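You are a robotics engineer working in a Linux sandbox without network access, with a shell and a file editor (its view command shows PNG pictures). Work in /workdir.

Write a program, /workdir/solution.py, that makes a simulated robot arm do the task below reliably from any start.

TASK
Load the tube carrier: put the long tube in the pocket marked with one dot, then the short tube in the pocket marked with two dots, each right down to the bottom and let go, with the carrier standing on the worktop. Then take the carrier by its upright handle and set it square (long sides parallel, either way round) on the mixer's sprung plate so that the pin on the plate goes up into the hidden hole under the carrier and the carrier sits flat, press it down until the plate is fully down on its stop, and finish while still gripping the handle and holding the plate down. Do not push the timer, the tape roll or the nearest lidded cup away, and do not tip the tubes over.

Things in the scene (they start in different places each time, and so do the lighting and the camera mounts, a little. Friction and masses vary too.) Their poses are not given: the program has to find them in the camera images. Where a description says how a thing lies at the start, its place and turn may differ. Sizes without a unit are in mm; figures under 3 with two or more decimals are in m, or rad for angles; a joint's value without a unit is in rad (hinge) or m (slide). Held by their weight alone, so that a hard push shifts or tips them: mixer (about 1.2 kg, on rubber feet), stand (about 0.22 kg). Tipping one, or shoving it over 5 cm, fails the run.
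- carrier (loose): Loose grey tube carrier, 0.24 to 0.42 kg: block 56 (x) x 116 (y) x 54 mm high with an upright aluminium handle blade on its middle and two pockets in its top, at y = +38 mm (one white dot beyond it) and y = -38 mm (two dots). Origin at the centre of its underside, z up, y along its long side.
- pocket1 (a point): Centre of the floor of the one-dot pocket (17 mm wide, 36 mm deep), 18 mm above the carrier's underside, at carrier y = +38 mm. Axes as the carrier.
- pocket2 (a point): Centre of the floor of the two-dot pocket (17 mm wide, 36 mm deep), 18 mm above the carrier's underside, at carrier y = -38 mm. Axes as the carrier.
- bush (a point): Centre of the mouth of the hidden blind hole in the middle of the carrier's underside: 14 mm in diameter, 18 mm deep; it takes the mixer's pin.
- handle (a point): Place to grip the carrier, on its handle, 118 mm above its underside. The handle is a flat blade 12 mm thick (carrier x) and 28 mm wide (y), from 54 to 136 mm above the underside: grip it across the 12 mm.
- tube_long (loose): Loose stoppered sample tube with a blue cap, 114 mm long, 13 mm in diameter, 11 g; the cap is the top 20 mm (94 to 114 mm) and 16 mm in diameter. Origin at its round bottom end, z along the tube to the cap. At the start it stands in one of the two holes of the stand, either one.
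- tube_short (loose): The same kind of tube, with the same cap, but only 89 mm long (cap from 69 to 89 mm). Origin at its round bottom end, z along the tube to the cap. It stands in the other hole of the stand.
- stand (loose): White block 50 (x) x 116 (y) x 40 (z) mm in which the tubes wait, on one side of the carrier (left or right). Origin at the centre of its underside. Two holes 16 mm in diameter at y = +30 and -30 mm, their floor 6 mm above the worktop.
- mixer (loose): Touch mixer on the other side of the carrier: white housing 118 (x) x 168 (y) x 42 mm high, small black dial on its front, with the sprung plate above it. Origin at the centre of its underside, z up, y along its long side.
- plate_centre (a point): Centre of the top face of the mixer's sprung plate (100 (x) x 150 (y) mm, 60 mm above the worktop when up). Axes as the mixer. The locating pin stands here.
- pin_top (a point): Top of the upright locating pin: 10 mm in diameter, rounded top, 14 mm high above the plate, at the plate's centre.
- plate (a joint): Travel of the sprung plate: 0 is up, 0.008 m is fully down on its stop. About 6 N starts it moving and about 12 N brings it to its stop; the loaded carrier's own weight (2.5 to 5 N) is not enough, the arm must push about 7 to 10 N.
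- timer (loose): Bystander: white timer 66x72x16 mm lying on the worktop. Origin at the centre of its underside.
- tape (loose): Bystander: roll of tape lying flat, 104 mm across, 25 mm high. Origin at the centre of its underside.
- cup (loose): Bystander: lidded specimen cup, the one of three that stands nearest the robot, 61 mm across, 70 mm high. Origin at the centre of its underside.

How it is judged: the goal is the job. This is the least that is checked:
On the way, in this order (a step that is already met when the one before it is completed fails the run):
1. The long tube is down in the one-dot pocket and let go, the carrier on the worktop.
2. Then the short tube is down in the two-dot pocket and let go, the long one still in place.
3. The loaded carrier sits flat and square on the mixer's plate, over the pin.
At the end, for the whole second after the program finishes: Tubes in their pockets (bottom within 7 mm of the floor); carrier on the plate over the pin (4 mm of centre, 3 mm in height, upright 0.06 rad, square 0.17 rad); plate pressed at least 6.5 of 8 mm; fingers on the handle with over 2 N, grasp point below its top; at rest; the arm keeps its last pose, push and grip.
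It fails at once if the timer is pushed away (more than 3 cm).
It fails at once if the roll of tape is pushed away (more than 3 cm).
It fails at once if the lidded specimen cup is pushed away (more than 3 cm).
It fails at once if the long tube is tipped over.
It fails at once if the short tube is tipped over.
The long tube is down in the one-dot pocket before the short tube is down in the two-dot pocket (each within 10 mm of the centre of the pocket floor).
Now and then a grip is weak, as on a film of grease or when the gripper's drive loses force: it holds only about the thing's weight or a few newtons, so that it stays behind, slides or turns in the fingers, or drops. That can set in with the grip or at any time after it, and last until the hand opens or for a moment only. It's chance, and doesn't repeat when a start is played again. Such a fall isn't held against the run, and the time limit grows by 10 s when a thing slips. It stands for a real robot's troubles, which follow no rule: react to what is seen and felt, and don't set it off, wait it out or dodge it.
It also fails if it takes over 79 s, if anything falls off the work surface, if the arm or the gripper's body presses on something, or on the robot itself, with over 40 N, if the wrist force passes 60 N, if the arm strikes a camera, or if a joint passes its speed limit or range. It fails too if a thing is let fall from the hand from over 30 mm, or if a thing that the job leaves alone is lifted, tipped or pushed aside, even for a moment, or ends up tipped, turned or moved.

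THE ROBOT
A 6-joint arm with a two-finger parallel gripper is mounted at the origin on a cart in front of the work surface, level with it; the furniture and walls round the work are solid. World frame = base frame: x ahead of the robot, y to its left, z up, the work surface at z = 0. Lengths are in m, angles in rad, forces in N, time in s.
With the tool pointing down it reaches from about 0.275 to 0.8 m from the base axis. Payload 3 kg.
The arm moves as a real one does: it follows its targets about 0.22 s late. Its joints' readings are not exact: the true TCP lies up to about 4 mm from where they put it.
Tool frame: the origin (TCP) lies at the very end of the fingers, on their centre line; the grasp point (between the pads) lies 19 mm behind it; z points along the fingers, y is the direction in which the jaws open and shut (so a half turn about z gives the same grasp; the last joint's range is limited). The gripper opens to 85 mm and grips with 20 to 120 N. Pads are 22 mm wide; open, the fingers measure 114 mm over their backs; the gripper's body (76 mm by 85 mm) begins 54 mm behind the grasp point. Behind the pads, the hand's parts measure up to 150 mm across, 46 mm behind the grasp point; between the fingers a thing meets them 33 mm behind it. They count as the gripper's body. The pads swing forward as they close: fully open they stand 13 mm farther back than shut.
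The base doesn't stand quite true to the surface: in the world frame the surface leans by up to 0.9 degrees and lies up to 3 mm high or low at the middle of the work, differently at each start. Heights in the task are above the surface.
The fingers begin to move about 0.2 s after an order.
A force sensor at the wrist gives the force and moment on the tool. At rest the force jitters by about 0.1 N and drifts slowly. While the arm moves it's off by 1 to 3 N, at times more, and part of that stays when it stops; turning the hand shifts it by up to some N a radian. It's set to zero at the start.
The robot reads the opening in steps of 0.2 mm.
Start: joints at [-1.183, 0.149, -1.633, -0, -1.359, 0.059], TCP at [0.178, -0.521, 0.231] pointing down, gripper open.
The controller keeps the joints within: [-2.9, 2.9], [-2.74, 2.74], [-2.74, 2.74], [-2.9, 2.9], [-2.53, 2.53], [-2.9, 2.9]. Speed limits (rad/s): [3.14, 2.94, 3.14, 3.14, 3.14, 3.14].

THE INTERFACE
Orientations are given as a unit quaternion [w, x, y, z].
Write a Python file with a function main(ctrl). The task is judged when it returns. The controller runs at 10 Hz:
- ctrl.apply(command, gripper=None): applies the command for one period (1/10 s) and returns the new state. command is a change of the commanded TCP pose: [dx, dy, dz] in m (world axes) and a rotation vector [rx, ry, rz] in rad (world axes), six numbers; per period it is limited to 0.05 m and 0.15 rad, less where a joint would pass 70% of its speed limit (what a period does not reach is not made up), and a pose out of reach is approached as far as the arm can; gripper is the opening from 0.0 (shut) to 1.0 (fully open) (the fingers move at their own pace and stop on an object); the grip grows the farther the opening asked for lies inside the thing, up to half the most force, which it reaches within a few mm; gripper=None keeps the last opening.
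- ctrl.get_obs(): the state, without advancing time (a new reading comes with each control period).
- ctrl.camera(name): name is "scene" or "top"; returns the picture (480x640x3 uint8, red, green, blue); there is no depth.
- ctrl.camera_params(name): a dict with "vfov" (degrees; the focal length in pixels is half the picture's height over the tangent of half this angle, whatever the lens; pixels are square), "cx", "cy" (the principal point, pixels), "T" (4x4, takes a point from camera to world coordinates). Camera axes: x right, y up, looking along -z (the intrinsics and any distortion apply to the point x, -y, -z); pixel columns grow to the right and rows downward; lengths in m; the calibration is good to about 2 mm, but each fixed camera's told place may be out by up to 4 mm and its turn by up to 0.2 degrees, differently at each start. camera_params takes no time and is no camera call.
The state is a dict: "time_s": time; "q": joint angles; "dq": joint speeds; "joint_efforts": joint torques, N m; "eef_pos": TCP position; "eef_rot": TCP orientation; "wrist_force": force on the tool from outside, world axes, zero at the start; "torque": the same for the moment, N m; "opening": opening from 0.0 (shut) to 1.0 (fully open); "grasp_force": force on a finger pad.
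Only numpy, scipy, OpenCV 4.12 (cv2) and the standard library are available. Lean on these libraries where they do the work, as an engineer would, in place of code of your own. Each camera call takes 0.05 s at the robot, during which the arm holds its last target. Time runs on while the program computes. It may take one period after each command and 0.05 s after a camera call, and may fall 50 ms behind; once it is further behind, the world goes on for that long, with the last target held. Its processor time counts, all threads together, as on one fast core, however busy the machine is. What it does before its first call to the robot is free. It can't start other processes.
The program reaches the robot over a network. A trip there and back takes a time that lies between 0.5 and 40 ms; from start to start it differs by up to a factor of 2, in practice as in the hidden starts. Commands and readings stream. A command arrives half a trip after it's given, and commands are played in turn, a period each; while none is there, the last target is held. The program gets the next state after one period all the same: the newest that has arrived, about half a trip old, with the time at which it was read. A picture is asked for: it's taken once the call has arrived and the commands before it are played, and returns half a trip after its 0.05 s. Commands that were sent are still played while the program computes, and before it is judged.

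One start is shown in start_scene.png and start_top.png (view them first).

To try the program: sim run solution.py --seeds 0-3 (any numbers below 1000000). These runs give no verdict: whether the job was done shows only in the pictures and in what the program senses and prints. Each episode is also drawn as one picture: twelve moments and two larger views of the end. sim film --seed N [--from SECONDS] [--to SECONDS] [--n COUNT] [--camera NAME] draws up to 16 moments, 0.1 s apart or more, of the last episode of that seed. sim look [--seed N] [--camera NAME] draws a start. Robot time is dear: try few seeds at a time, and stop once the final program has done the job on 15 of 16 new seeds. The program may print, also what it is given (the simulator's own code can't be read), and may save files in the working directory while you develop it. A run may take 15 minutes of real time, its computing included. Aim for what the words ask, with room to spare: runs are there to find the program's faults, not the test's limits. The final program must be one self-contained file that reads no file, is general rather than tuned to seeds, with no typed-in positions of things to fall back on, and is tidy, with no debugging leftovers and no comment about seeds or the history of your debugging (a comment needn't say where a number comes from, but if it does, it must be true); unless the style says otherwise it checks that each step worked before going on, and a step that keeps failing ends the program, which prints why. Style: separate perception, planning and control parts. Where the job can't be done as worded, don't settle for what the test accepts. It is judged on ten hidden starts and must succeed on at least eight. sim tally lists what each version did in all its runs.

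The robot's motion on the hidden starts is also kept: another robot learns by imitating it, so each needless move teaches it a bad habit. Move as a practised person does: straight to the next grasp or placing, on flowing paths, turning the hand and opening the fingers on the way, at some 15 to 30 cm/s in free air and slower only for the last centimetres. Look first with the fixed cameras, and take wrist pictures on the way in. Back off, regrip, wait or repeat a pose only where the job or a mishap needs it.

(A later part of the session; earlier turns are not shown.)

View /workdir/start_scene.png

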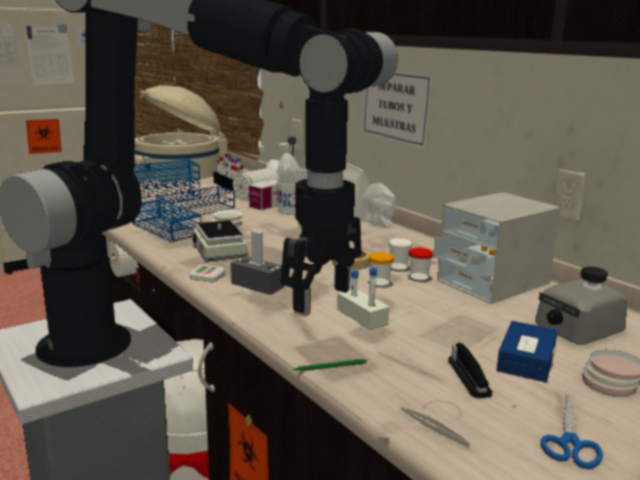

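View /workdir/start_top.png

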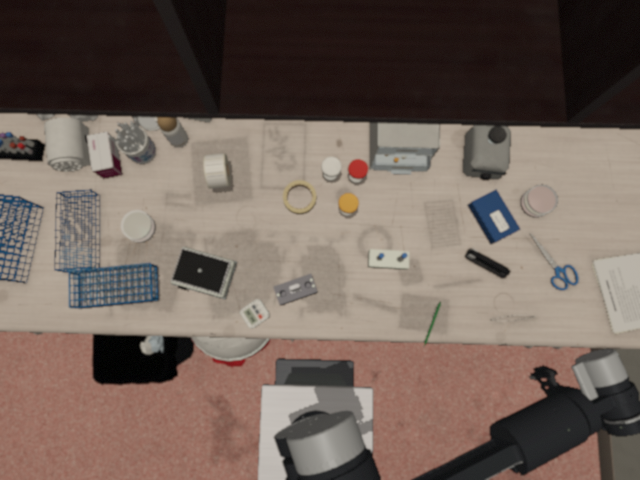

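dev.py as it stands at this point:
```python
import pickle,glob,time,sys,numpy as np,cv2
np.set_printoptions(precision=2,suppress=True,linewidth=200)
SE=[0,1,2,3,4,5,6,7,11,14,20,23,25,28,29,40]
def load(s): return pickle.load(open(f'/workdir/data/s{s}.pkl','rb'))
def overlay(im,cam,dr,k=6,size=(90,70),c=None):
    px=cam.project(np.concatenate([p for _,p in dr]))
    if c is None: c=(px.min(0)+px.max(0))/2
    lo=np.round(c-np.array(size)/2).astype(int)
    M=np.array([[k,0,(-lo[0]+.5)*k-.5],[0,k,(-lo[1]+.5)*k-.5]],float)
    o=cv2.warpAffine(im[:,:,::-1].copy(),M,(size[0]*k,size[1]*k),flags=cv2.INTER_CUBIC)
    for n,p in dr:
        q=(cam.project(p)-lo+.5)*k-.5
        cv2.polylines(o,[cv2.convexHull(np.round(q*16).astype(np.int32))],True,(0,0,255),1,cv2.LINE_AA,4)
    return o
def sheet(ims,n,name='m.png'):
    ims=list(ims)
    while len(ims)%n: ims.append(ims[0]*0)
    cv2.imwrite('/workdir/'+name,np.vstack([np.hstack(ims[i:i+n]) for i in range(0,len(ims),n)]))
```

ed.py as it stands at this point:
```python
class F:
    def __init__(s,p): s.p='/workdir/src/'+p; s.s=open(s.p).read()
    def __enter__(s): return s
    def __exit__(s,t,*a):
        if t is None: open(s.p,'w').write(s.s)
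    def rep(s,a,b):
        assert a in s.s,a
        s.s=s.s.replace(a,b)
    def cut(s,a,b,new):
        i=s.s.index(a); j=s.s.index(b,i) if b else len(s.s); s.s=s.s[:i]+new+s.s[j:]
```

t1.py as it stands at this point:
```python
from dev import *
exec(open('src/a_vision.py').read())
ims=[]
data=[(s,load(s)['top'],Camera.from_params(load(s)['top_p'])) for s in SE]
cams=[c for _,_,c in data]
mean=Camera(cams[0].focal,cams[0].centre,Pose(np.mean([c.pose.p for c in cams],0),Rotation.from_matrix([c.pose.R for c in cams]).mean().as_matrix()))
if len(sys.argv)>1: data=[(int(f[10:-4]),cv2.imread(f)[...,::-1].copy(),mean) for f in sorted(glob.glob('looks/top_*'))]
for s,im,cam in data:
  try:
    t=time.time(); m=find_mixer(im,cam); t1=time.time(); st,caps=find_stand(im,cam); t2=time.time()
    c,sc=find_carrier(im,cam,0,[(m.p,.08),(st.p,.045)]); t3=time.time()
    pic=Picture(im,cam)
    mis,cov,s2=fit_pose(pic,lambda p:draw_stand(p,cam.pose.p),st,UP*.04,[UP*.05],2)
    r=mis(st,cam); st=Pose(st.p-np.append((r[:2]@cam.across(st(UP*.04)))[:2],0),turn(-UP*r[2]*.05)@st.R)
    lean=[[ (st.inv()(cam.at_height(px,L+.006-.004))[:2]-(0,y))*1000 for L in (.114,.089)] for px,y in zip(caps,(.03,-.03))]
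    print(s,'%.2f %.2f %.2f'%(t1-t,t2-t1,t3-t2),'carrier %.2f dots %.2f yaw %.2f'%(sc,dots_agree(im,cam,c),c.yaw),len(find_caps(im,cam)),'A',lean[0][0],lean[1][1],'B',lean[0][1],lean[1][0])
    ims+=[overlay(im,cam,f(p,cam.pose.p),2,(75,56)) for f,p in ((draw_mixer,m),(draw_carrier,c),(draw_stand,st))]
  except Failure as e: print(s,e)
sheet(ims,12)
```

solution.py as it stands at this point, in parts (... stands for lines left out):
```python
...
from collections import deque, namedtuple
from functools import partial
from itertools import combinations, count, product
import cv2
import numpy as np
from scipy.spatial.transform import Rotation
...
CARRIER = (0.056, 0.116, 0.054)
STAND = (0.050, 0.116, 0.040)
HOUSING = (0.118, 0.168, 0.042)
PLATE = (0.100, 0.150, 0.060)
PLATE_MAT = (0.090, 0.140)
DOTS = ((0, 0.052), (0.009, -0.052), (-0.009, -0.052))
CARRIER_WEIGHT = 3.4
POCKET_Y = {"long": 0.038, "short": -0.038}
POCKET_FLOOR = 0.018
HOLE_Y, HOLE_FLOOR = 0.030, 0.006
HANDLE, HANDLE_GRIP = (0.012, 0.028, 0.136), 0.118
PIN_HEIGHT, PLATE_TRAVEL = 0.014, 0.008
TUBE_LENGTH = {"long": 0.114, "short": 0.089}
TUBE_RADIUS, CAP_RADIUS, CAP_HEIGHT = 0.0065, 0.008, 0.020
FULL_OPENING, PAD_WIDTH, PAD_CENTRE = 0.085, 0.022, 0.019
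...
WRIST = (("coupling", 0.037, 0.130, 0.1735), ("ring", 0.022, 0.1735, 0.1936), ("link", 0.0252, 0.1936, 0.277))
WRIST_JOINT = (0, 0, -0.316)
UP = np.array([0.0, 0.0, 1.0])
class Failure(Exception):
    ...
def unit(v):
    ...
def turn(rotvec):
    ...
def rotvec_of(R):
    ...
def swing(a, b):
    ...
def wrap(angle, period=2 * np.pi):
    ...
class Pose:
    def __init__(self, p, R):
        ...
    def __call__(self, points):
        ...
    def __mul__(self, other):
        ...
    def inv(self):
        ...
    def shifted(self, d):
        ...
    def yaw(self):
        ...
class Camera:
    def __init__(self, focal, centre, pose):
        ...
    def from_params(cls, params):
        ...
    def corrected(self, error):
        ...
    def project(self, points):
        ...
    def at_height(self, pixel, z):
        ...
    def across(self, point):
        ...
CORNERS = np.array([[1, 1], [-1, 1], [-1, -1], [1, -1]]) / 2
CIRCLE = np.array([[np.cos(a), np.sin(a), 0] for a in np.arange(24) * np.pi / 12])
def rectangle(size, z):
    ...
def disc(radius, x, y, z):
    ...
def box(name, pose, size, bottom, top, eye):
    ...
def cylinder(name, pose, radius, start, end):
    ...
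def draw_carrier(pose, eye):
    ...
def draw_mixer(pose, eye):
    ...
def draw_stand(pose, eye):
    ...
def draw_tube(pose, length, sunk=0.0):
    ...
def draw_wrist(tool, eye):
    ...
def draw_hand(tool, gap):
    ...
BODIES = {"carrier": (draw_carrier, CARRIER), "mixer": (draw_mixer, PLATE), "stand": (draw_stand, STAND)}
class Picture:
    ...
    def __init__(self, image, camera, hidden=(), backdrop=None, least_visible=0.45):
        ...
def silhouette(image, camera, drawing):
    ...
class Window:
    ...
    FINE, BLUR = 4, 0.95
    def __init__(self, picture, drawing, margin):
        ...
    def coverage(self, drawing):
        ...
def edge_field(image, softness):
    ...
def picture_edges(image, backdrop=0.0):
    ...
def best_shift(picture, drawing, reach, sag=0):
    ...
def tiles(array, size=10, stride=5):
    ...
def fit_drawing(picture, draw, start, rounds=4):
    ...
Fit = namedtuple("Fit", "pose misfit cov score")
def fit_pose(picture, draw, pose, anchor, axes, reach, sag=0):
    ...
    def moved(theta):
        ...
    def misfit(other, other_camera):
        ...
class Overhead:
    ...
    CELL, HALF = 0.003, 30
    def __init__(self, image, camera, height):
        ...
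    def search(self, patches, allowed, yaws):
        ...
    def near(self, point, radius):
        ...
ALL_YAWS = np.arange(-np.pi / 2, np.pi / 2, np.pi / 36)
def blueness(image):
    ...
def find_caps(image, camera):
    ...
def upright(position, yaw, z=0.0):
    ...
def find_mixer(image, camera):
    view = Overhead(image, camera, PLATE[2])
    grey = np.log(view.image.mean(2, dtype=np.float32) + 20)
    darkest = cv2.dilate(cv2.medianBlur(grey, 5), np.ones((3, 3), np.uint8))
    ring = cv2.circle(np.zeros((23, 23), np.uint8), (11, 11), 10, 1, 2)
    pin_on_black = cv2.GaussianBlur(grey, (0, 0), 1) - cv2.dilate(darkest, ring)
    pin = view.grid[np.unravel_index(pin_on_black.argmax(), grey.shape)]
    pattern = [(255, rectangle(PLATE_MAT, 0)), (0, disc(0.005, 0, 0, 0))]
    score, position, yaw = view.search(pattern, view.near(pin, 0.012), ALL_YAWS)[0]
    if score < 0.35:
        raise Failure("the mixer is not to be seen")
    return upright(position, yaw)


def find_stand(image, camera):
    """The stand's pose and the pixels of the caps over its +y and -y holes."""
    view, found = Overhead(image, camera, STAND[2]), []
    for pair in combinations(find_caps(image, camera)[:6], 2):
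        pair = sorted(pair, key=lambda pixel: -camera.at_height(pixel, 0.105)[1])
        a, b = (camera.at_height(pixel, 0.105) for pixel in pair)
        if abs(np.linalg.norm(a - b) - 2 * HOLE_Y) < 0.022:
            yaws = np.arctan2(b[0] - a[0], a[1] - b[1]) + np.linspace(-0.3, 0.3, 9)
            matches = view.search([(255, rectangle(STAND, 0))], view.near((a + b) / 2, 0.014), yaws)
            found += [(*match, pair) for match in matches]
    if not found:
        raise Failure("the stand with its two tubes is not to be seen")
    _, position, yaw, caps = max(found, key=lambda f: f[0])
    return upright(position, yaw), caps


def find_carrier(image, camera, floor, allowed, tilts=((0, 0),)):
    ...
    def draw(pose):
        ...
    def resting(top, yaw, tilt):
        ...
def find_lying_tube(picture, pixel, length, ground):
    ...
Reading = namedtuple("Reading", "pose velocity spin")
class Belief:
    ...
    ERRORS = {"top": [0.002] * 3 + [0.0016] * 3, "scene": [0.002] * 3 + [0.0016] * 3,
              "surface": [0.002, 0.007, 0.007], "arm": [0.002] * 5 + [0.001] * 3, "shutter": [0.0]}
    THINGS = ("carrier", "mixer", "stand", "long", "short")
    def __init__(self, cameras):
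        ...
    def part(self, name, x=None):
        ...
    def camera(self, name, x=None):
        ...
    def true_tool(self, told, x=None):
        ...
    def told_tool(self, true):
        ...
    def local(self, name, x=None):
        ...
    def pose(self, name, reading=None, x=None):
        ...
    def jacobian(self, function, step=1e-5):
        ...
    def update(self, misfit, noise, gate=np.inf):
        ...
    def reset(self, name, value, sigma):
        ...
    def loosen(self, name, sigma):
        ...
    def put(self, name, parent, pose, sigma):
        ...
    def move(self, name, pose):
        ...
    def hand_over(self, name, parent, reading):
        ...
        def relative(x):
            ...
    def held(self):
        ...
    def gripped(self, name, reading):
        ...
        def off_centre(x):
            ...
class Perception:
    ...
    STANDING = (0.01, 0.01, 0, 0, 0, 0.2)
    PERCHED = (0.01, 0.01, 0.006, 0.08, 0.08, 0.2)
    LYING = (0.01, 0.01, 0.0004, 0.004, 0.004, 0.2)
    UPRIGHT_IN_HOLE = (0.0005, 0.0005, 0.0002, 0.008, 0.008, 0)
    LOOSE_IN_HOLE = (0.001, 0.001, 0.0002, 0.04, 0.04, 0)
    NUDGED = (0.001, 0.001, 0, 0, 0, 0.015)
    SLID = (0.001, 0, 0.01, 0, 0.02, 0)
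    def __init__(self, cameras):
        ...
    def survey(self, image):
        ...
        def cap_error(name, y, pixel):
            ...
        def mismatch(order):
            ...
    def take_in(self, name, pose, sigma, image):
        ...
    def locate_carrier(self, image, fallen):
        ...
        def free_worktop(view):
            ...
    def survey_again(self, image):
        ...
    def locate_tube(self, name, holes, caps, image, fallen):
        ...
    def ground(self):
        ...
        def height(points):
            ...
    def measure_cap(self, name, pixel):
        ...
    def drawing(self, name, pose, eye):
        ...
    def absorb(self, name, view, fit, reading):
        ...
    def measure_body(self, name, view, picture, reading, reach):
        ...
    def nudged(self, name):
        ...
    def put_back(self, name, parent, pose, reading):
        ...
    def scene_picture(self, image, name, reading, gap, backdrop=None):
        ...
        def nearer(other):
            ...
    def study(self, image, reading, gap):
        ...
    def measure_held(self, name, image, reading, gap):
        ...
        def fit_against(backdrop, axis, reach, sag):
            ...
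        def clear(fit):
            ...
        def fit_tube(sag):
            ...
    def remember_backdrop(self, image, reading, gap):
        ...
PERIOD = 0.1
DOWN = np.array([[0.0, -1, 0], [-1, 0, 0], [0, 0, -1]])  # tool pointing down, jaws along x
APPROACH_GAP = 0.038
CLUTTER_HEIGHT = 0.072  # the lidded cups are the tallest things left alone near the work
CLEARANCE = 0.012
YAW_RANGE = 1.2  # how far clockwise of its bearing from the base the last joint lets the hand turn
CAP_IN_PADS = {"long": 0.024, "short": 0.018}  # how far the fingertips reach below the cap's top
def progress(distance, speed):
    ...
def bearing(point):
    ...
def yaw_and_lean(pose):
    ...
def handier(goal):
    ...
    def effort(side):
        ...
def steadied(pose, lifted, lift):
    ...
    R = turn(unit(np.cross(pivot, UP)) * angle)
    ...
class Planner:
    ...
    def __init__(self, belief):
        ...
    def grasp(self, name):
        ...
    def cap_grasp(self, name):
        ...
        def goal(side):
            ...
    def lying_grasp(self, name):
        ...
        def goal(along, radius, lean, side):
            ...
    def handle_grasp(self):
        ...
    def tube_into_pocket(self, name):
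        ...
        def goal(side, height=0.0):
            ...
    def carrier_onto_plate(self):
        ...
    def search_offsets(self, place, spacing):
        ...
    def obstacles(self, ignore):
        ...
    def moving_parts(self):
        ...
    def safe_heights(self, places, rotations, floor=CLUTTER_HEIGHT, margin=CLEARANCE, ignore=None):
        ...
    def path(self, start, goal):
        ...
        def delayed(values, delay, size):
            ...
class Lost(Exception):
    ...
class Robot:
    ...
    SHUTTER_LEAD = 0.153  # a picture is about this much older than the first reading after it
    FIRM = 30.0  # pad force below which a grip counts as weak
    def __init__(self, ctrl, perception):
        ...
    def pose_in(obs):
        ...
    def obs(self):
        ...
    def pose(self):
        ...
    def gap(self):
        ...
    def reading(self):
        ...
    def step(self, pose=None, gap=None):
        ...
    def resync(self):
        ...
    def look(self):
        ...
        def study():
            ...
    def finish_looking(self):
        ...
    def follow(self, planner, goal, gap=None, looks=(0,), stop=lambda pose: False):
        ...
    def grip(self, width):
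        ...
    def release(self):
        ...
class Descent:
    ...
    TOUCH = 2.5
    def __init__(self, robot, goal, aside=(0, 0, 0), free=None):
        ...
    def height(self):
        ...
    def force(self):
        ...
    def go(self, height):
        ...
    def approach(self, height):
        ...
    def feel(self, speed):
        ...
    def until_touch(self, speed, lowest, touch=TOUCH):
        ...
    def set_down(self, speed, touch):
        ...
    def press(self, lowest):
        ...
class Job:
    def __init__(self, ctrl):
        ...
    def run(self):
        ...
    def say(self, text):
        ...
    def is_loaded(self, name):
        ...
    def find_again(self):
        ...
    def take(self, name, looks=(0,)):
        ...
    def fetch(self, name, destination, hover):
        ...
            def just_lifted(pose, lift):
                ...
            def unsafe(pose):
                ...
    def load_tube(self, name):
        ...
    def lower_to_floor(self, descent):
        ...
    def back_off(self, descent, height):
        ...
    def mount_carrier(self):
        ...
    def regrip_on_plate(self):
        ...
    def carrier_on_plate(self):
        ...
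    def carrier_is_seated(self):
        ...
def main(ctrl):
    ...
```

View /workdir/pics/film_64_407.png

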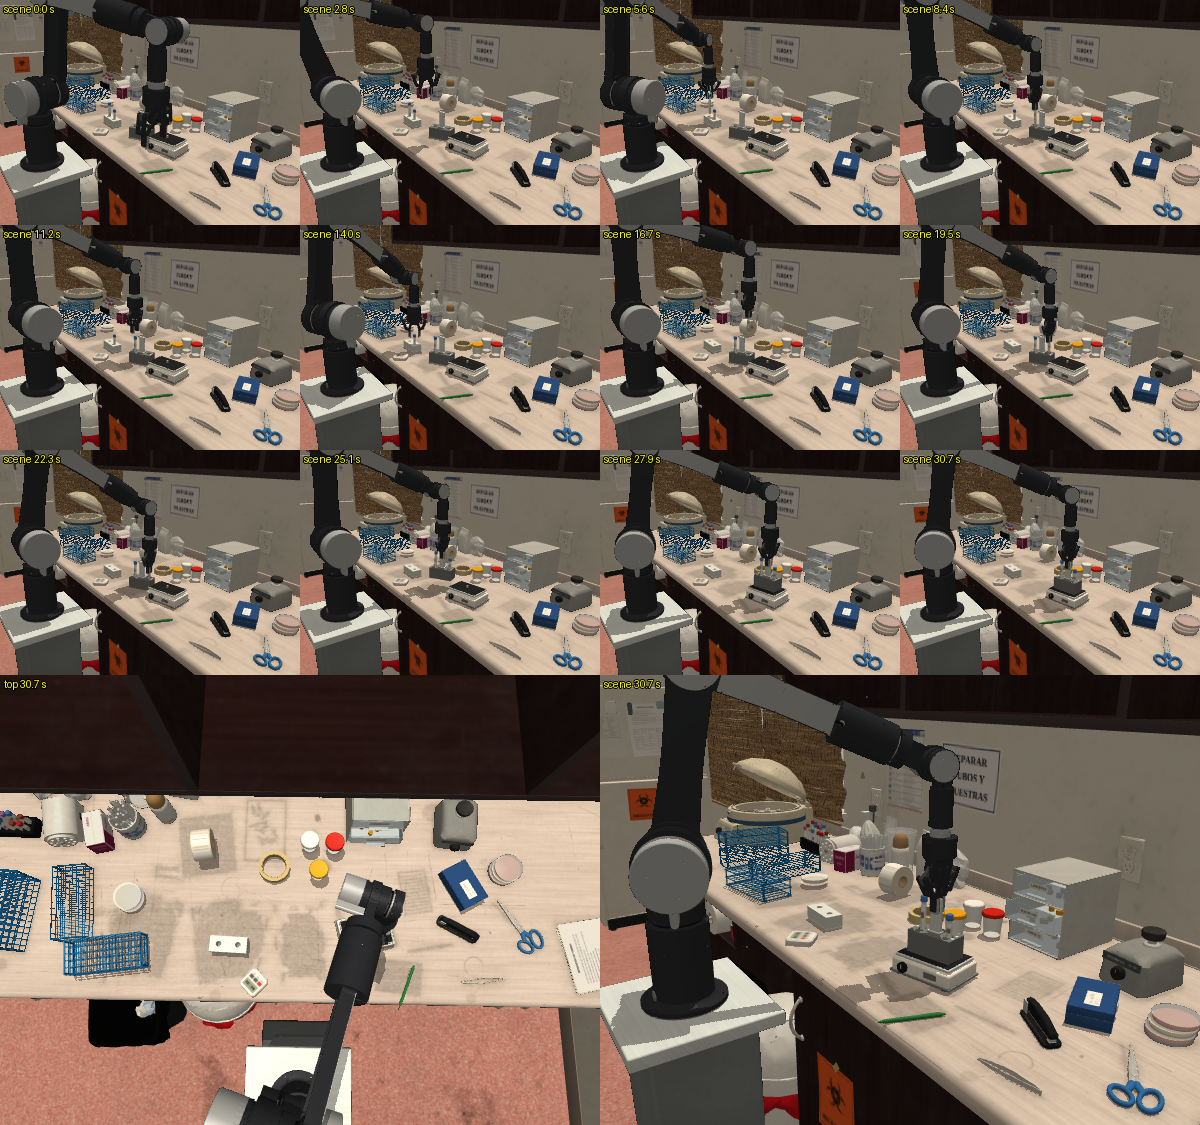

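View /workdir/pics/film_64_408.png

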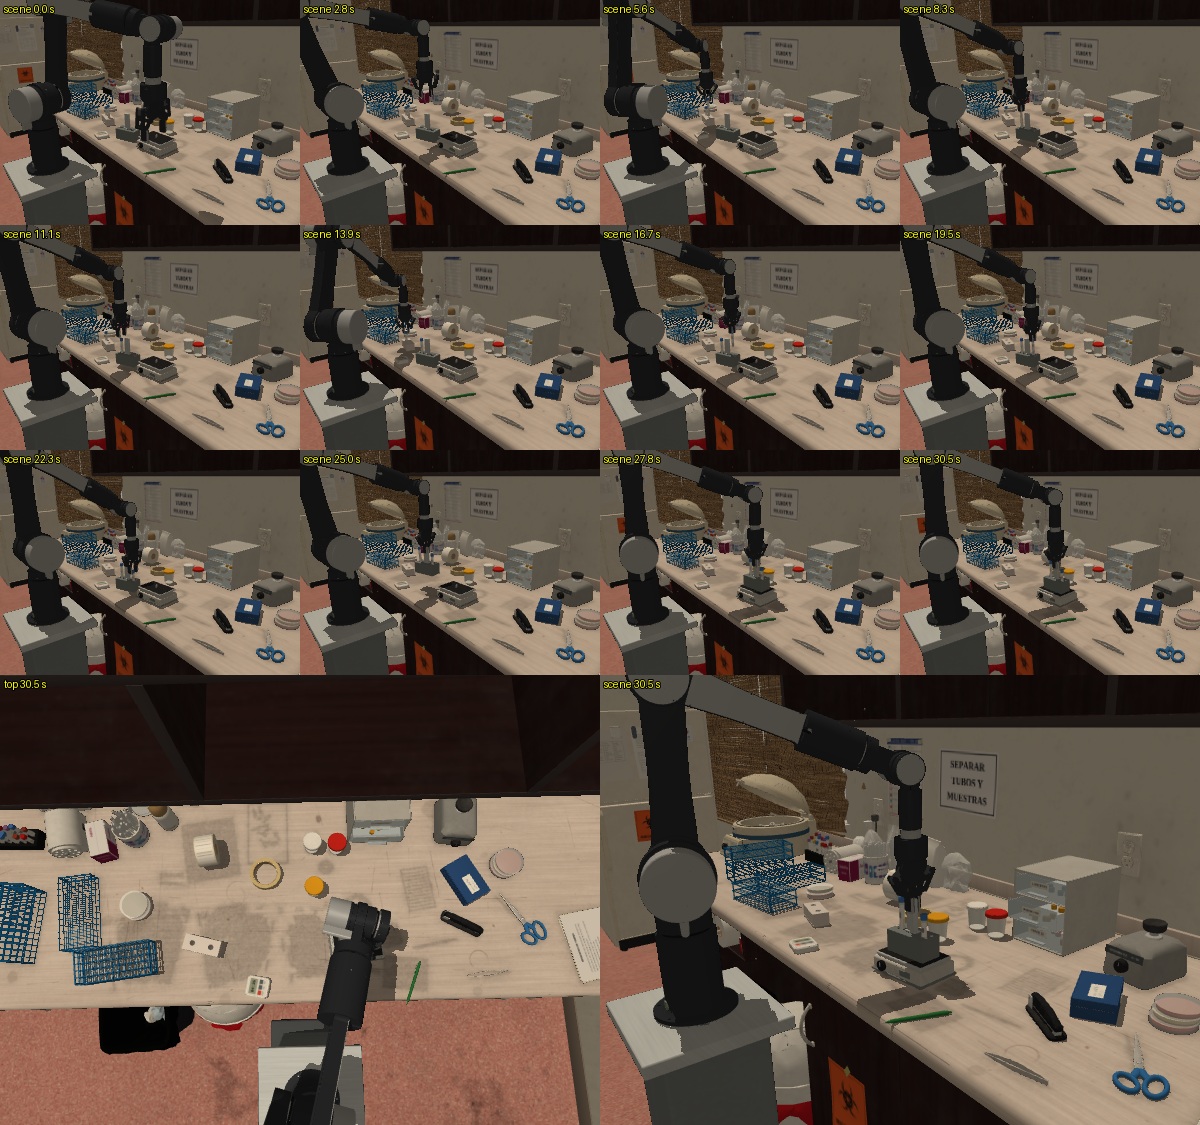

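```bash
cd /workdir && sim run solution.py --seeds 410-415 | sed "s,(forces.*limit),,"; sim tally | tail -3
```

```text
seed 410: ran (28.51 s, 0.28 s of it while the program computed)
  peaks : {'wrist_N': 15.2, 'joint_speed': 0.43}
  printed:
     11.4 s  the long tube is in its pocket
     20.5 s  the short tube is in its pocket
     27.2 s  done: holding the plate on its stop with 18 N
seed 411: ran (27.22 s, 0.28 s of it while the program computed)
  peaks : {'wrist_N': 17.33, 'joint_speed': 0.36}
  printed:
     10.2 s  the long tube is in its pocket
     18.9 s  the short tube is in its pocket
     25.9 s  done: holding the plate on its stop with 18 N
seed 412: ran (29.32 s, 0.29 s of it while the program computed)
  peaks : {'wrist_N': 17.5, 'joint_speed': 0.31}
  printed:
     11.1 s  the long tube is in its pocket
     21.3 s  the short tube is in its pocket
     28.0 s  done: holding the plate on its stop with 17 N
seed 413: ran (31.2 s, 0.28 s of it while the program computed)
  peaks : {'wrist_N': 20.82, 'joint_speed': 0.3}
  printed:
     11.8 s  the long tube is in its pocket
     23.0 s  the short tube is in its pocket
     29.9 s  done: holding the plate on its stop with 23 N
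seed 414: ran (27.7 s, 0.28 s of it while the program computed)
  peaks : {'wrist_N': 18.06, 'joint_speed': 0.31}
  printed:
     10.2 s  the long tube is in its pocket
     19.1 s  the short tube is in its pocket
     26.4 s  done: holding the plate on its stop with 20 N
seed 415: ran (1.35 s)
  peaks : {'wrist_N': 0.03, 'joint_speed': 0.0}
  printed:
    giving up: the mixer is not to be seen
seed 410 drawn, picture: /workdir/pics/film_70_410.png
seed 411 drawn, picture: /workdir/pics/film_70_411.png
seed 412 drawn, picture: /workdir/pics/film_70_412.png
seed 413 drawn, picture: /workdir/pics/film_70_413.png
seed 414 drawn, picture: /workdir/pics/film_70_414.png
6 run
version 11, devsol.py: 3 runs, on seeds 11,23,28; peak wrist force 65 N, highest fall 30 mm, largest shift of a thing to be left alone 0 mm
version 12, devsol.py: 2 runs, on seeds 11,23; peak wrist force 17 N, highest fall 1 mm, largest shift of a thing to be left alone 0 mm
version 13, solution.py as it stands: 16 runs, on seeds 400-415; peak wrist force 21 N, highest fall 0 mm, largest shift of a thing to be left alone 2 mm
```

```bash
cd /workdir && sim look --seed 415 --camera top; cat t4.py; ls looks | head -5; ls looks | wc -l
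```

```text
picture: /workdir/pics/look_183.png
from dev import *
exec(open('solution.py').read())
cams=[{n:Camera.from_params(load(s)[n+'_p']) for n in ('top','scene')} for s in SE]
mean={n:Camera(cams[0][n].focal,cams[0][n].centre,Pose(np.mean([c[n].pose.p for c in cams],0),Rotation.from_matrix([c[n].pose.R for c in cams]).mean().as_matrix())) for n in cams[0]}
_a=Perception.absorb; rec={}
def absorb(s,name,view,fit,r): rec[name]=0 if fit is None else fit.score; return _a(s,name,view,fit,r)
Perception.absorb=absorb
_c=find_carrier
def find_carrier(*a):
    r=_c(*a); rec['dots']=r[2]; return r
rows=[];ims=[]
for f in sorted(glob.glob('looks/top_*')):
    im=cv2.imread(f)[...,::-1].copy(); P=Perception(mean)
    try: P.survey(im)
    except Failure as e: print(f,e); continue
    b=P.belief; cam=b.camera('top'); _,caps=find_stand(im,cam)
    def e(n,y,px): return cam.project(b.pose('stand')((0,y,.006+TUBE_LENGTH[n]-.01)))-px
    m=sorted(np.linalg.norm(e(o[0],.03,caps[0])-e(o[1],-.03,caps[1])) for o in (('long','short'),('short','long')))
    rows.append([int(f[10:-4]),rec['mixer'],rec['stand'],rec['carrier'],rec['dots'],m[0],m[1]-m[0],*[v for n in BODIES for v in (*b.pose(n).p[:2],b.pose(n).yaw)]])
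r=np.array(rows); print(len(r)); print('seed mixer stand carrier dots mism margin | carrier mixer stand'); print(r.min(0)); print(r.max(0))
for k in (2,3,4,6): print(k,r[np.argsort(r[:,k])[:5]][:,[0,k]].tolist())
for n,o in (('c',7),('m',10),('s',13)):
    v=np.arctan2(r[:,o+1],r[:,o])-r[:,o+2]; print(n,'bearing-yaw',np.sort(v)[-4:])
top_10.png
top_11.png
top_12.png
top_13.png
top_14.png
180
```

View /workdir/pics/look_183.png

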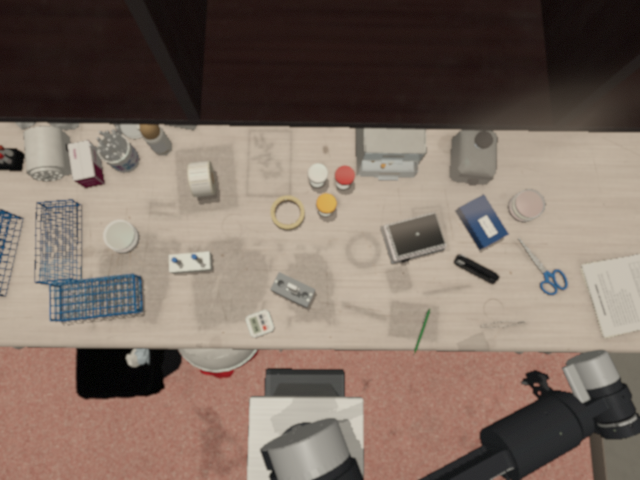

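```bash
cd /workdir && cp pics/look_183.png looks/top_415.png && cat > t5.py <<'P'
from dev import *
exec(open('solution.py').read())
cams=[{n:Camera.from_params(load(s)[n+'_p']) for n in ('top','scene')} for s in SE]
cam=Camera(cams[0]['top'].focal,cams[0]['top'].centre,Pose(np.mean([c['top'].pose.p for c in cams],0),Rotation.from_matrix([c['top'].pose.R for c in cams]).mean().as_matrix()))
import time
rows=[]
for f in sorted(glob.glob('looks/top_*')):
    image=cv2.imread(f)[...,::-1].copy()
    view = Overhead(image, cam, PLATE[2])
    grey = np.log(view.image.mean(2, dtype=np.float32) + 20)
    darkest = cv2.dilate(cv2.medianBlur(grey, 5), np.ones((3, 3), np.uint8))
    ring = cv2.circle(np.zeros((23, 23), np.uint8), (11, 11), 10, 1, 2)
    pb = cv2.GaussianBlur(grey, (0, 0), 1) - cv2.dilate(darkest, ring)
    pk=np.argwhere(pb==cv2.dilate(pb,np.ones((21,21),np.uint8))); pk=sorted(pk,key=lambda p:-pb[tuple(p)])[:5]
    pattern = [(255, rectangle(PLATE_MAT, 0)), (0, disc(0.005, 0, 0, 0))]
    t=time.process_time()
    r=[(round(float(pb[tuple(p)]),2),round(float(view.search(pattern, view.near(view.grid[tuple(p)], 0.012), ALL_YAWS)[0][0]),2)) for p in pk]
    t1=time.process_time()
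    g=view.search(pattern, view.near(np.array([.5,0]), 1), ALL_YAWS)[0]
    t2=time.process_time()
    k=int(np.argmax([x[1] for x in r]))
    rows.append((r[0][0]-r[1][0],f,r,round(float(g[0]),2),np.linalg.norm(g[1]-view.grid[tuple(pk[k])]).round(3),round(t1-t,2),round(t2-t1,2)))
for x in sorted(rows)[:8]: print(x)
print([x for x in rows if '415' in x[1]])
print('min best',sorted(max(s for _,s in x[2]) for x in rows)[:8],'max second',sorted(sorted(s for _,s in x[2])[-2] for x in rows)[-5:], 'global off',sorted(x[4] for x in rows)[-5:])
P
python3 t5.py
```

```text
(0.03, 'looks/top_415.png', [(0.17, 0.27), (0.14, 0.86), (0.05, 0.17), (0.04, 0.1), (0.03, 0.14)], 0.86, np.float64(0.004), 0.13, 0.21)
(0.11000000000000004, 'looks/top_329.png', [(0.4, 0.92), (0.29, 0.11), (0.07, 0.04), (0.05, 0.1), (0.05, 0.29)], 0.92, np.float64(0.0), 0.13, 0.21)
(0.13999999999999999, 'looks/top_300.png', [(0.18, 0.79), (0.04, 0.07), (0.03, 0.07), (0.03, 0.21), (0.02, 0.18)], 0.79, np.float64(0.0), 0.13, 0.21)
(0.18000000000000002, 'looks/top_287.png', [(0.33, 0.8), (0.15, 0.06), (0.06, 0.21), (0.05, 0.27), (0.04, 0.09)], 0.8, np.float64(0.004), 0.13, 0.22)
(0.19999999999999996, 'looks/top_226.png', [(0.47, 0.86), (0.27, 0.15), (0.07, 0.12), (0.06, 0.13), (0.04, 0.14)], 0.86, np.float64(0.004), 0.13, 0.23)
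(0.19999999999999996, 'looks/top_234.png', [(0.57, 0.92), (0.37, 0.28), (0.1, 0.14), (0.04, 0.13), (0.04, 0.26)], 0.92, np.float64(0.0), 0.14, 0.24)
(0.21999999999999997, 'looks/top_35.png', [(0.35, 0.85), (0.13, 0.29), (0.08, 0.16), (0.04, 0.03), (0.03, 0.18)], 0.85, np.float64(0.004), 0.13, 0.21)
(0.24, 'looks/top_273.png', [(0.35, 0.87), (0.11, 0.15), (0.08, 0.24), (0.04, 0.25), (0.03, 0.12)], 0.87, np.float64(0.003), 0.14, 0.23)
[(0.03, 'looks/top_415.png', [(0.17, 0.27), (0.14, 0.86), (0.05, 0.17), (0.04, 0.1), (0.03, 0.14)], 0.86, np.float64(0.004), 0.13, 0.21)]
min best [0.74, 0.74, 0.75, 0.76, 0.76, 0.76, 0.77, 0.77] max second [0.39, 0.39, 0.39, 0.41, 0.42] global off [np.float64(0.004), np.float64(0.004), np.float64(0.004), np.float64(0.004), np.float64(0.691)]
```

```bash
cd /workdir && python3 - <<'P'
from ed import F
with F('a_vision.py') as f:
    f.cut('''    pin = view.grid[np.unravel''','''def find_stand''','''    peaks = pin_on_black == cv2.dilate(pin_on_black, np.ones((15, 15), np.uint8))
    pattern = [(255, rectangle(PLATE_MAT, 0)), (0, disc(0.005, 0, 0, 0))]
    # Glare can dim the pin, so the mat's outline decides among the likeliest spots.
    for pin in view.grid[peaks][np.argsort(-pin_on_black[peaks])[:12]]:
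        score, position, yaw = view.search(pattern, view.near(pin, 0.012), ALL_YAWS)[0]
        if score > 0.55:
            return upright(position, yaw)
    raise Failure("the mixer is not to be seen")


''')
P
cat src/[a-e]_*.py > solution.py
time for s in $(seq 1000 1299); do p=$(sim look --seed $s --camera top | sed 's/picture: //'); mv $p looks/top_$s.png; done; ls looks | wc -l; python3 t4.py
```

```text
481
481
seed mixer stand carrier dots mism margin | carrier mixer stand
[ 2.    0.61  0.34  0.34  0.19  0.01  2.04  0.38 -0.15 -0.91  0.36 -0.35 -0.43  0.35 -0.43 -0.56]
[1299.      0.86    0.72    0.72    1.93    1.02    6.11    0.65    0.17    0.92    0.68    0.4     0.38    0.67    0.42    0.71]
2 [[1082.0, 0.34386149048805237], [1031.0, 0.35811692476272583], [234.0, 0.36477142572402954], [296.0, 0.3739638328552246], [1117.0, 0.3761800527572632]]
3 [[208.0, 0.336870938539505], [1232.0, 0.3629190921783447], [1087.0, 0.38533663749694824], [243.0, 0.38905397057533264], [1298.0, 0.3967640697956085]]
4 [[1231.0, 0.194756630808115], [318.0, 0.2470889650285244], [1087.0, 0.2579859718680382], [24.0, 0.26448511704802513], [1136.0, 0.29127947613596916]]
6 [[1236.0, 2.036232610618565], [1056.0, 2.1101607845694508], [1021.0, 2.143167800625128], [1263.0, 2.1500581817158313], [29.0, 2.2368622691335855]]
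c bearing-yaw [0.68 0.69 0.73 0.75]
m bearing-yaw [0.88 0.91 0.92 0.96]
s bearing-yaw [0.93 0.94 0.96 0.96]

real	8m45.944s
user	0m6.965s
sys	0m1.620s
```

```bash
cd /workdir && cat src/[a-e]_*.py | cmp - solution.py && grep -n -A17 "^def find_mixer" solution.py && cat > t6.py <<'P'
from dev import *
exec(open('solution.py').read())
cams=[{n:Camera.from_params(load(s)[n+'_p']) for n in ('top','scene')} for s in SE]
mean={n:Camera(cams[0][n].focal,cams[0][n].centre,Pose(np.mean([c[n].pose.p for c in cams],0),Rotation.from_matrix([c[n].pose.R for c in cams]).mean().as_matrix())) for n in cams[0]}
out=[]
for s,n in [(415,'mixer'),(1231,'carrier'),(1087,'carrier'),(1136,'carrier'),(1232,'carrier'),(1298,'carrier'),(1082,'stand'),(1031,'stand'),(1117,'stand'),(1236,'stand'),(1056,'stand'),(1021,'stand')]:
    im=cv2.imread(f'looks/top_{s}.png'); P=Perception(mean); P.survey(im[...,::-1].copy()); b=P.belief; c=b.camera('top')
    size=BODIES[n][1]; pose=b.pose(n); mid=np.round(c.project(pose(UP*size[2]))).astype(int); h=36; K=4
    crop=cv2.resize(im[mid[1]-h:mid[1]+h,mid[0]-h:mid[0]+h],None,fx=K,fy=K,interpolation=cv2.INTER_CUBIC)
    px=lambda p:np.round((c.project(p)-mid+h+.5)*K-.5).astype(np.int32)
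    for q in px(pose(rectangle(size,size[2]))): cv2.circle(crop,tuple(map(int,q)),2,(0,200,0),-1)
    if n=='carrier': cv2.putText(crop,'1',tuple(map(int,px(pose((0,.075,size[2]))))),0,.6,(0,0,255),2)
    if n=='stand': cv2.putText(crop,'L',tuple(map(int,px(pose((.04,b.local('long').p[1],size[2]))))),0,.6,(0,0,255),2)
    cv2.putText(crop,f'{s} {n}',(4,16),0,.5,(0,0,0),1); out.append(crop)
cv2.imwrite('m.png',np.vstack([np.hstack(out[i:i+4]) for i in (0,4,8)]))
P
python3 t6.py
```

View /workdir/m.png

```text
409:def find_mixer(image, camera):
410-    view = Overhead(image, camera, PLATE[2])
411-    grey = np.log(view.image.mean(2, dtype=np.float32) + 20)
412-    darkest = cv2.dilate(cv2.medianBlur(grey, 5), np.ones((3, 3), np.uint8))
413-    ring = cv2.circle(np.zeros((23, 23), np.uint8), (11, 11), 10, 1, 2)
414-    pin_on_black = cv2.GaussianBlur(grey, (0, 0), 1) - cv2.dilate(darkest, ring)
415-    peaks = pin_on_black == cv2.dilate(pin_on_black, np.ones((15, 15), np.uint8))
416-    pattern = [(255, rectangle(PLATE_MAT, 0)), (0, disc(0.005, 0, 0, 0))]
417-    # Glare can dim the pin, so the mat's outline decides among the likeliest spots.
418-    for pin in view.grid[peaks][np.argsort(-pin_on_black[peaks])[:12]]:
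419-        score, position, yaw = view.search(pattern, view.near(pin, 0.012), ALL_YAWS)[0]
420-        if score > 0.55:
421-            return upright(position, yaw)
422-    raise Failure("the mixer is not to be seen")
423-
424-
425-def find_stand(image, camera):
426-    """The stand's pose and the pixels of the caps over its +y and -y holes."""
```

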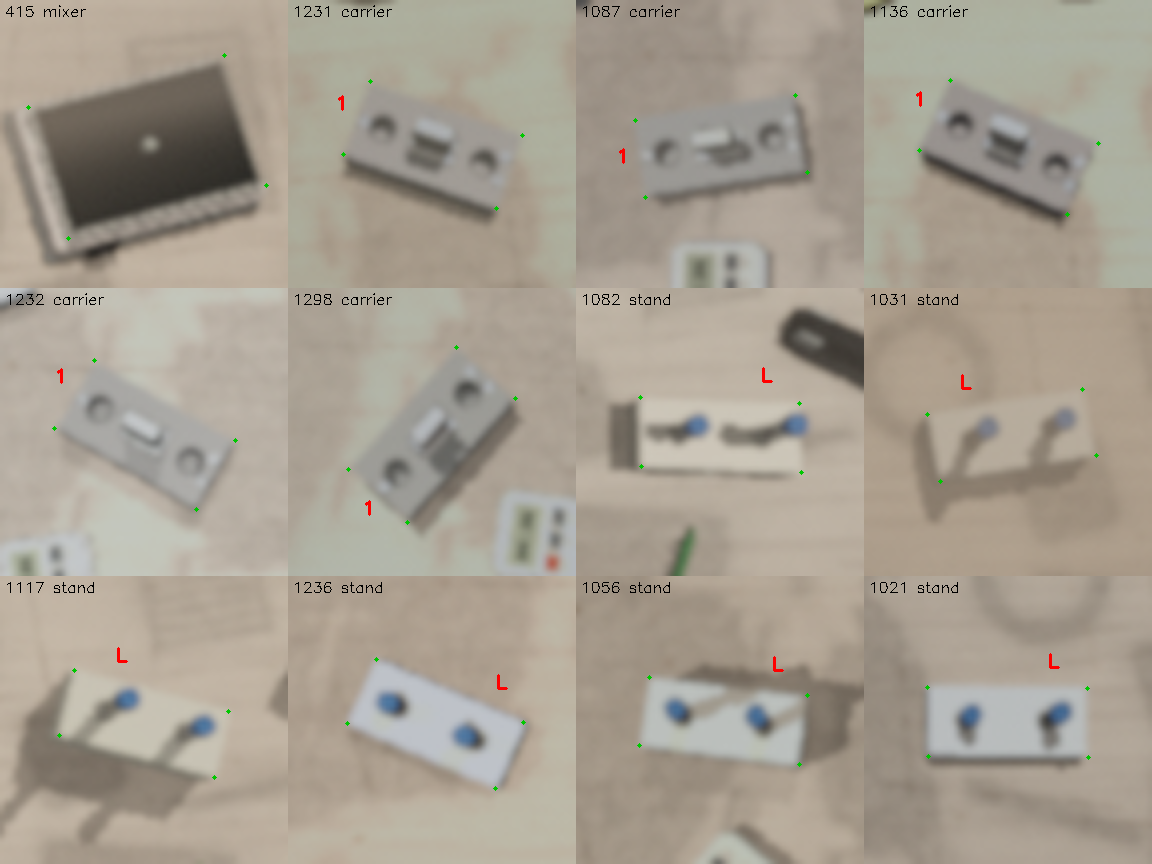

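```bash
cd /workdir && sim run solution.py --seeds 415,2000-2004 | sed "s,(forces.*limit),,"
```

```text
seed 415: ran (29.26 s, 0.33 s of it while the program computed)
  peaks : {'wrist_N': 18.93, 'joint_speed': 0.32}
  printed:
     10.9 s  the long tube is in its pocket
     20.6 s  the short tube is in its pocket
     28.0 s  done: holding the plate on its stop with 16 N
seed 2000: ran (27.28 s, 0.27 s of it while the program computed)
  peaks : {'wrist_N': 15.83, 'joint_speed': 0.32}
  printed:
     10.2 s  the long tube is in its pocket
     18.8 s  the short tube is in its pocket
     26.0 s  done: holding the plate on its stop with 16 N
seed 2001: ran (28.99 s, 0.27 s of it while the program computed)
  peaks : {'wrist_N': 17.38, 'joint_speed': 0.34}
  printed:
     10.2 s  the long tube is in its pocket
     13.4 s  short: weak grip; setting it back to grip anew
     20.3 s  the short tube is in its pocket
     27.7 s  done: holding the plate on its stop with 17 N
seed 2002: ran (26.3 s, 0.28 s of it while the program computed)
  peaks : {'wrist_N': 17.96, 'joint_speed': 0.44}
  printed:
      9.5 s  the long tube is in its pocket
     17.6 s  the short tube is in its pocket
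     25.0 s  done: holding the plate on its stop with 17 N
seed 2003: ran (26.8 s, 0.28 s of it while the program computed)
  peaks : {'wrist_N': 22.5, 'joint_speed': 0.44}
  printed:
      9.5 s  the long tube is in its pocket
     17.4 s  the short tube is in its pocket
     25.5 s  done: holding the plate on its stop with 22 N
seed 2004: ran (26.2 s, 0.27 s of it while the program computed)
  peaks : {'wrist_N': 18.79, 'joint_speed': 0.35}
  printed:
      9.6 s  the long tube is in its pocket
     17.5 s  the short tube is in its pocket
     24.9 s  done: holding the plate on its stop with 21 N
seed 415 drawn, picture: /workdir/pics/film_76_415.png
seed 2000 drawn, picture: /workdir/pics/film_76_2000.png
seed 2001 drawn, picture: /workdir/pics/film_76_2001.png
seed 2002 drawn, picture: /workdir/pics/film_76_2002.png
seed 2003 drawn, picture: /workdir/pics/film_76_2003.png
seed 2004 drawn, picture: /workdir/pics/film_76_2004.png
6 run
```

```bash
cd /workdir && sim run solution.py --seeds 2005-2010 | sed "s,(forces.*limit),,"
```

```text
seed 2005: ran (31.3 s, 0.28 s of it while the program computed)
  peaks : {'wrist_N': 17.23, 'joint_speed': 0.44}
  printed:
      5.3 s  long: weak grip; setting it back to grip anew
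      6.6 s  long: weak grip; setting it back to grip anew
     14.0 s  the long tube is in its pocket
     23.2 s  the short tube is in its pocket
     30.0 s  done: holding the plate on its stop with 17 N
seed 2006: ran (28.62 s, 0.28 s of it while the program computed)
  peaks : {'wrist_N': 16.56, 'joint_speed': 0.29}
  printed:
     10.9 s  the long tube is in its pocket
     20.0 s  the short tube is in its pocket
     27.3 s  done: holding the plate on its stop with 17 N
seed 2007: ran (26.92 s, 0.28 s of it while the program computed)
  peaks : {'wrist_N': 22.07, 'joint_speed': 0.35}
  printed:
     10.3 s  the long tube is in its pocket
     18.8 s  the short tube is in its pocket
     25.6 s  done: holding the plate on its stop with 22 N
seed 2008: ran (26.82 s, 0.28 s of it while the program computed)
  peaks : {'wrist_N': 19.63, 'joint_speed': 0.37}
  printed:
      9.9 s  the long tube is in its pocket
     18.1 s  the short tube is in its pocket
     25.5 s  done: holding the plate on its stop with 23 N
seed 2009: ran (31.15 s, 0.27 s of it while the program computed)
  peaks : {'wrist_N': 15.4, 'joint_speed': 0.38}
  printed:
     10.8 s  the long tube is in its pocket
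     14.6 s  short: it stayed behind; gripping anew
     23.1 s  the short tube is in its pocket
     29.9 s  done: holding the plate on its stop with 18 N
seed 2010: ran (26.77 s, 0.26 s of it while the program computed)
  peaks : {'wrist_N': 13.11, 'joint_speed': 0.43}
  printed:
     10.1 s  the long tube is in its pocket
     18.5 s  the short tube is in its pocket
     25.5 s  done: holding the plate on its stop with 16 N
seed 2005 drawn, picture: /workdir/pics/film_82_2005.png
seed 2006 drawn, picture: /workdir/pics/film_82_2006.png
seed 2007 drawn, picture: /workdir/pics/film_82_2007.png
seed 2008 drawn, picture: /workdir/pics/film_82_2008.png
seed 2009 drawn, picture: /workdir/pics/film_82_2009.png
seed 2010 drawn, picture: /workdir/pics/film_82_2010.png
6 run
```

```bash
cd /workdir && sim run solution.py --seeds 2011-2015 | sed "s,(forces.*limit),,"; sim tally | tail -3
python3 - <<'P'
import cv2,glob,numpy as np
out=[]
for s in range(2000,2016):
    f=glob.glob(f'/workdir/pics/film_*_{s}.png')
    if not f: print('no film',s); continue
    im=cv2.imread(f[0])[675:,600:]
    c=cv2.resize(im[150:370,150:440],None,fx=1.5,fy=1.5,interpolation=cv2.INTER_CUBIC)
    cv2.putText(c,str(s),(4,20),0,.7,(0,255,255),2); out.append(c)
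while len(out)<16: out.append(out[0]*0)
cv2.imwrite('/workdir/m.png',np.vstack([np.hstack(out[i:i+4]) for i in range(0,16,4)]))
P
```

View /workdir/m.png

```text
seed 2011: ran (28.17 s, 0.33 s of it while the program computed)
  peaks : {'wrist_N': 15.15, 'joint_speed': 0.37}
  printed:
     10.5 s  the long tube is in its pocket
     19.9 s  the short tube is in its pocket
     26.9 s  done: holding the plate on its stop with 16 N
seed 2012: ran (28.51 s, 0.28 s of it while the program computed)
  peaks : {'wrist_N': 19.49, 'joint_speed': 0.35}
  printed:
     10.5 s  the long tube is in its pocket
     20.2 s  the short tube is in its pocket
     27.2 s  done: holding the plate on its stop with 19 N
seed 2013: ran (26.52 s, 0.3 s of it while the program computed)
  peaks : {'wrist_N': 15.76, 'joint_speed': 0.37}
  printed:
      9.9 s  the long tube is in its pocket
     18.6 s  the short tube is in its pocket
     25.2 s  done: holding the plate on its stop with 19 N
seed 2014: ran (30.55 s, 0.33 s of it while the program computed)
  peaks : {'wrist_N': 20.53, 'joint_speed': 0.3}
  printed:
      5.6 s  long: weak grip; setting it back to grip anew
     12.7 s  the long tube is in its pocket
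     21.7 s  the short tube is in its pocket
     29.2 s  done: holding the plate on its stop with 23 N
seed 2015: ran (27.91 s, 0.28 s of it while the program computed)
  peaks : {'wrist_N': 12.61, 'joint_speed': 0.38}
  printed:
     10.3 s  the long tube is in its pocket
     19.7 s  the short tube is in its pocket
     26.6 s  done: holding the plate on its stop with 16 N
seed 2011 drawn, picture: /workdir/pics/film_87_2011.png
seed 2012 drawn, picture: /workdir/pics/film_87_2012.png
seed 2013 drawn, picture: /workdir/pics/film_87_2013.png
seed 2014 drawn, picture: /workdir/pics/film_87_2014.png
seed 2015 drawn, picture: /workdir/pics/film_87_2015.png
5 run
version 12, devsol.py: 2 runs, on seeds 11,23; peak wrist force 17 N, highest fall 1 mm, largest shift of a thing to be left alone 0 mm
version 13, solution.py: 16 runs, on seeds 400-415; peak wrist force 21 N, highest fall 0 mm, largest shift of a thing to be left alone 2 mm
version 14, solution.py as it stands: 17 runs, on seeds 415,2000-2015; peak wrist force 22 N, highest fall 5 mm, largest shift of a thing to be left alone 2 mm
```

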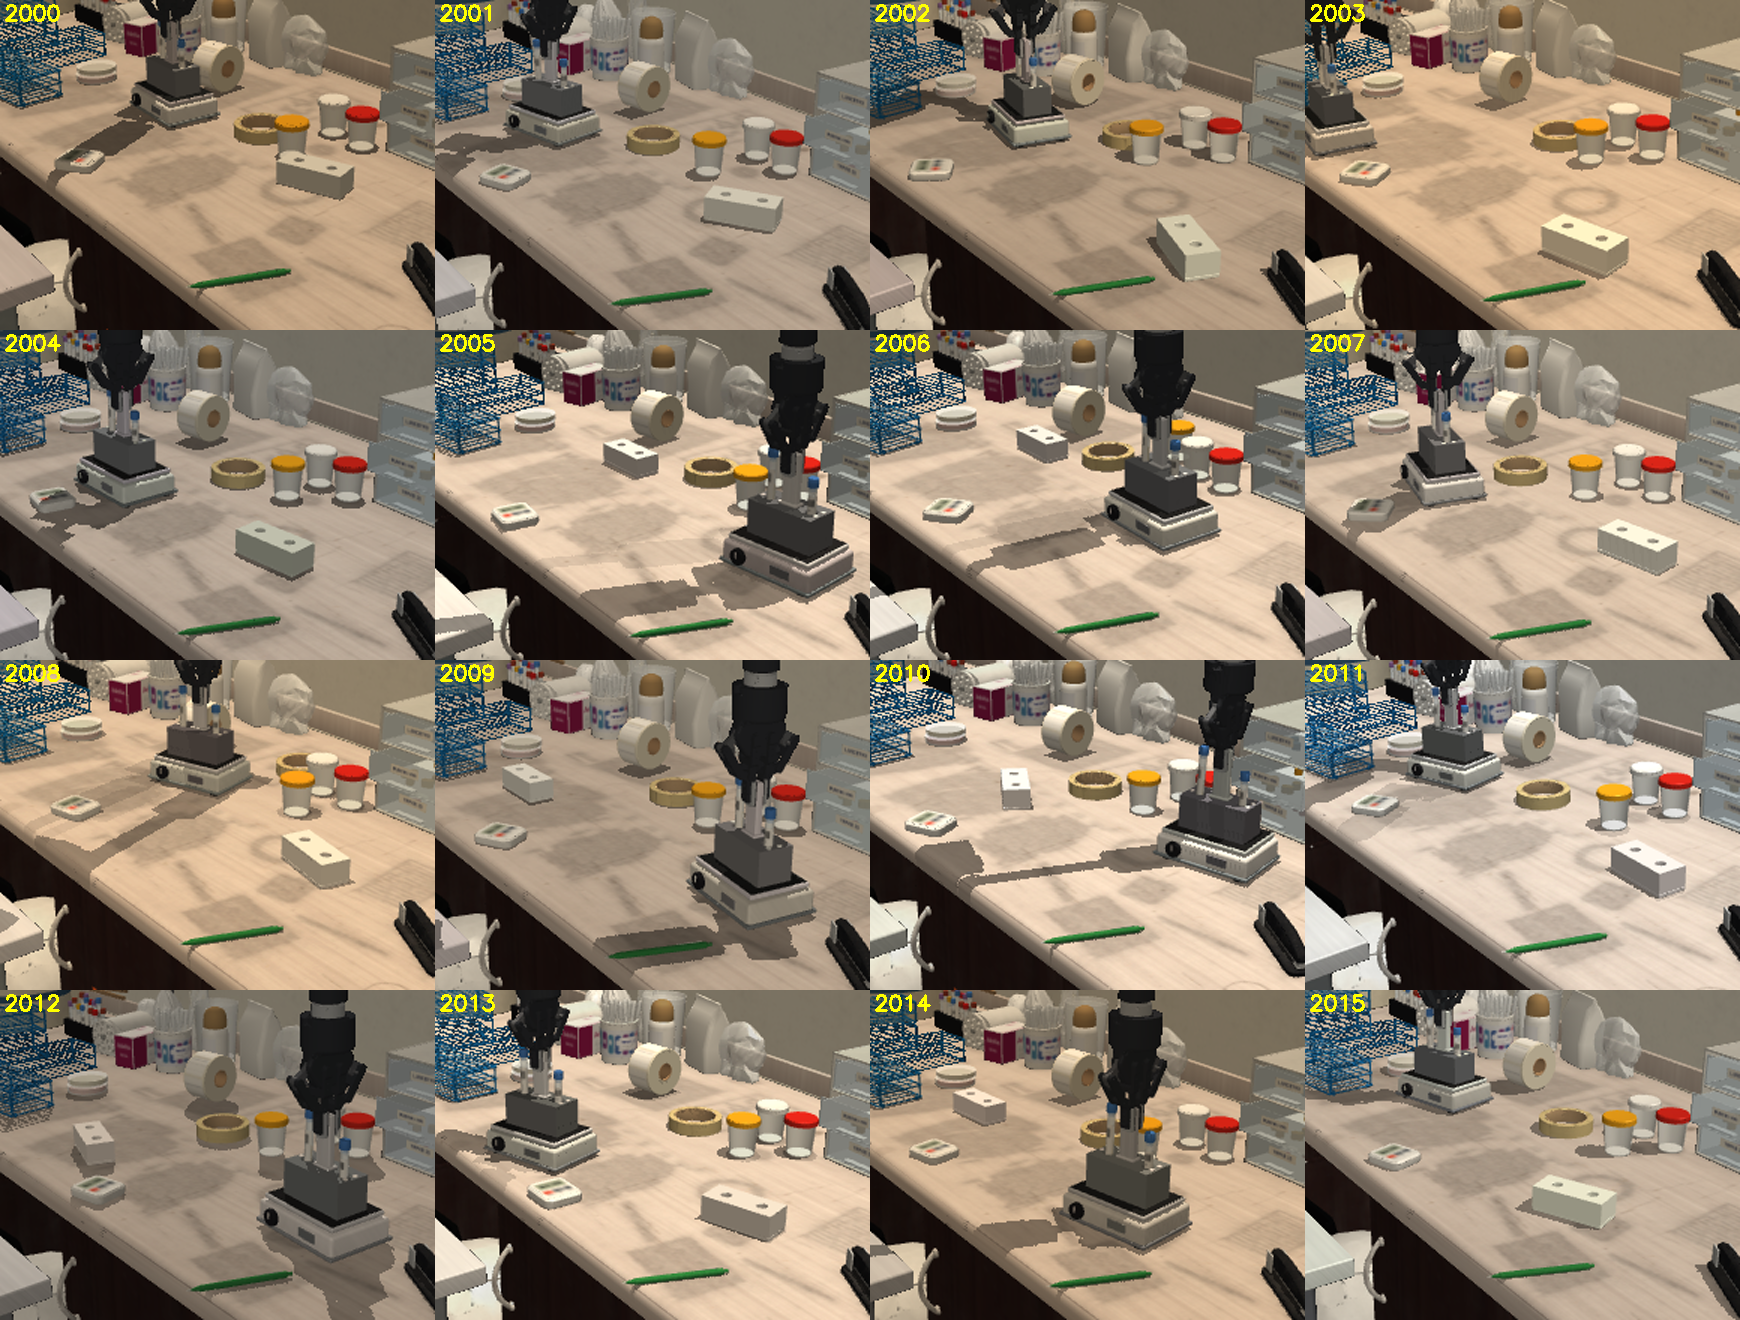

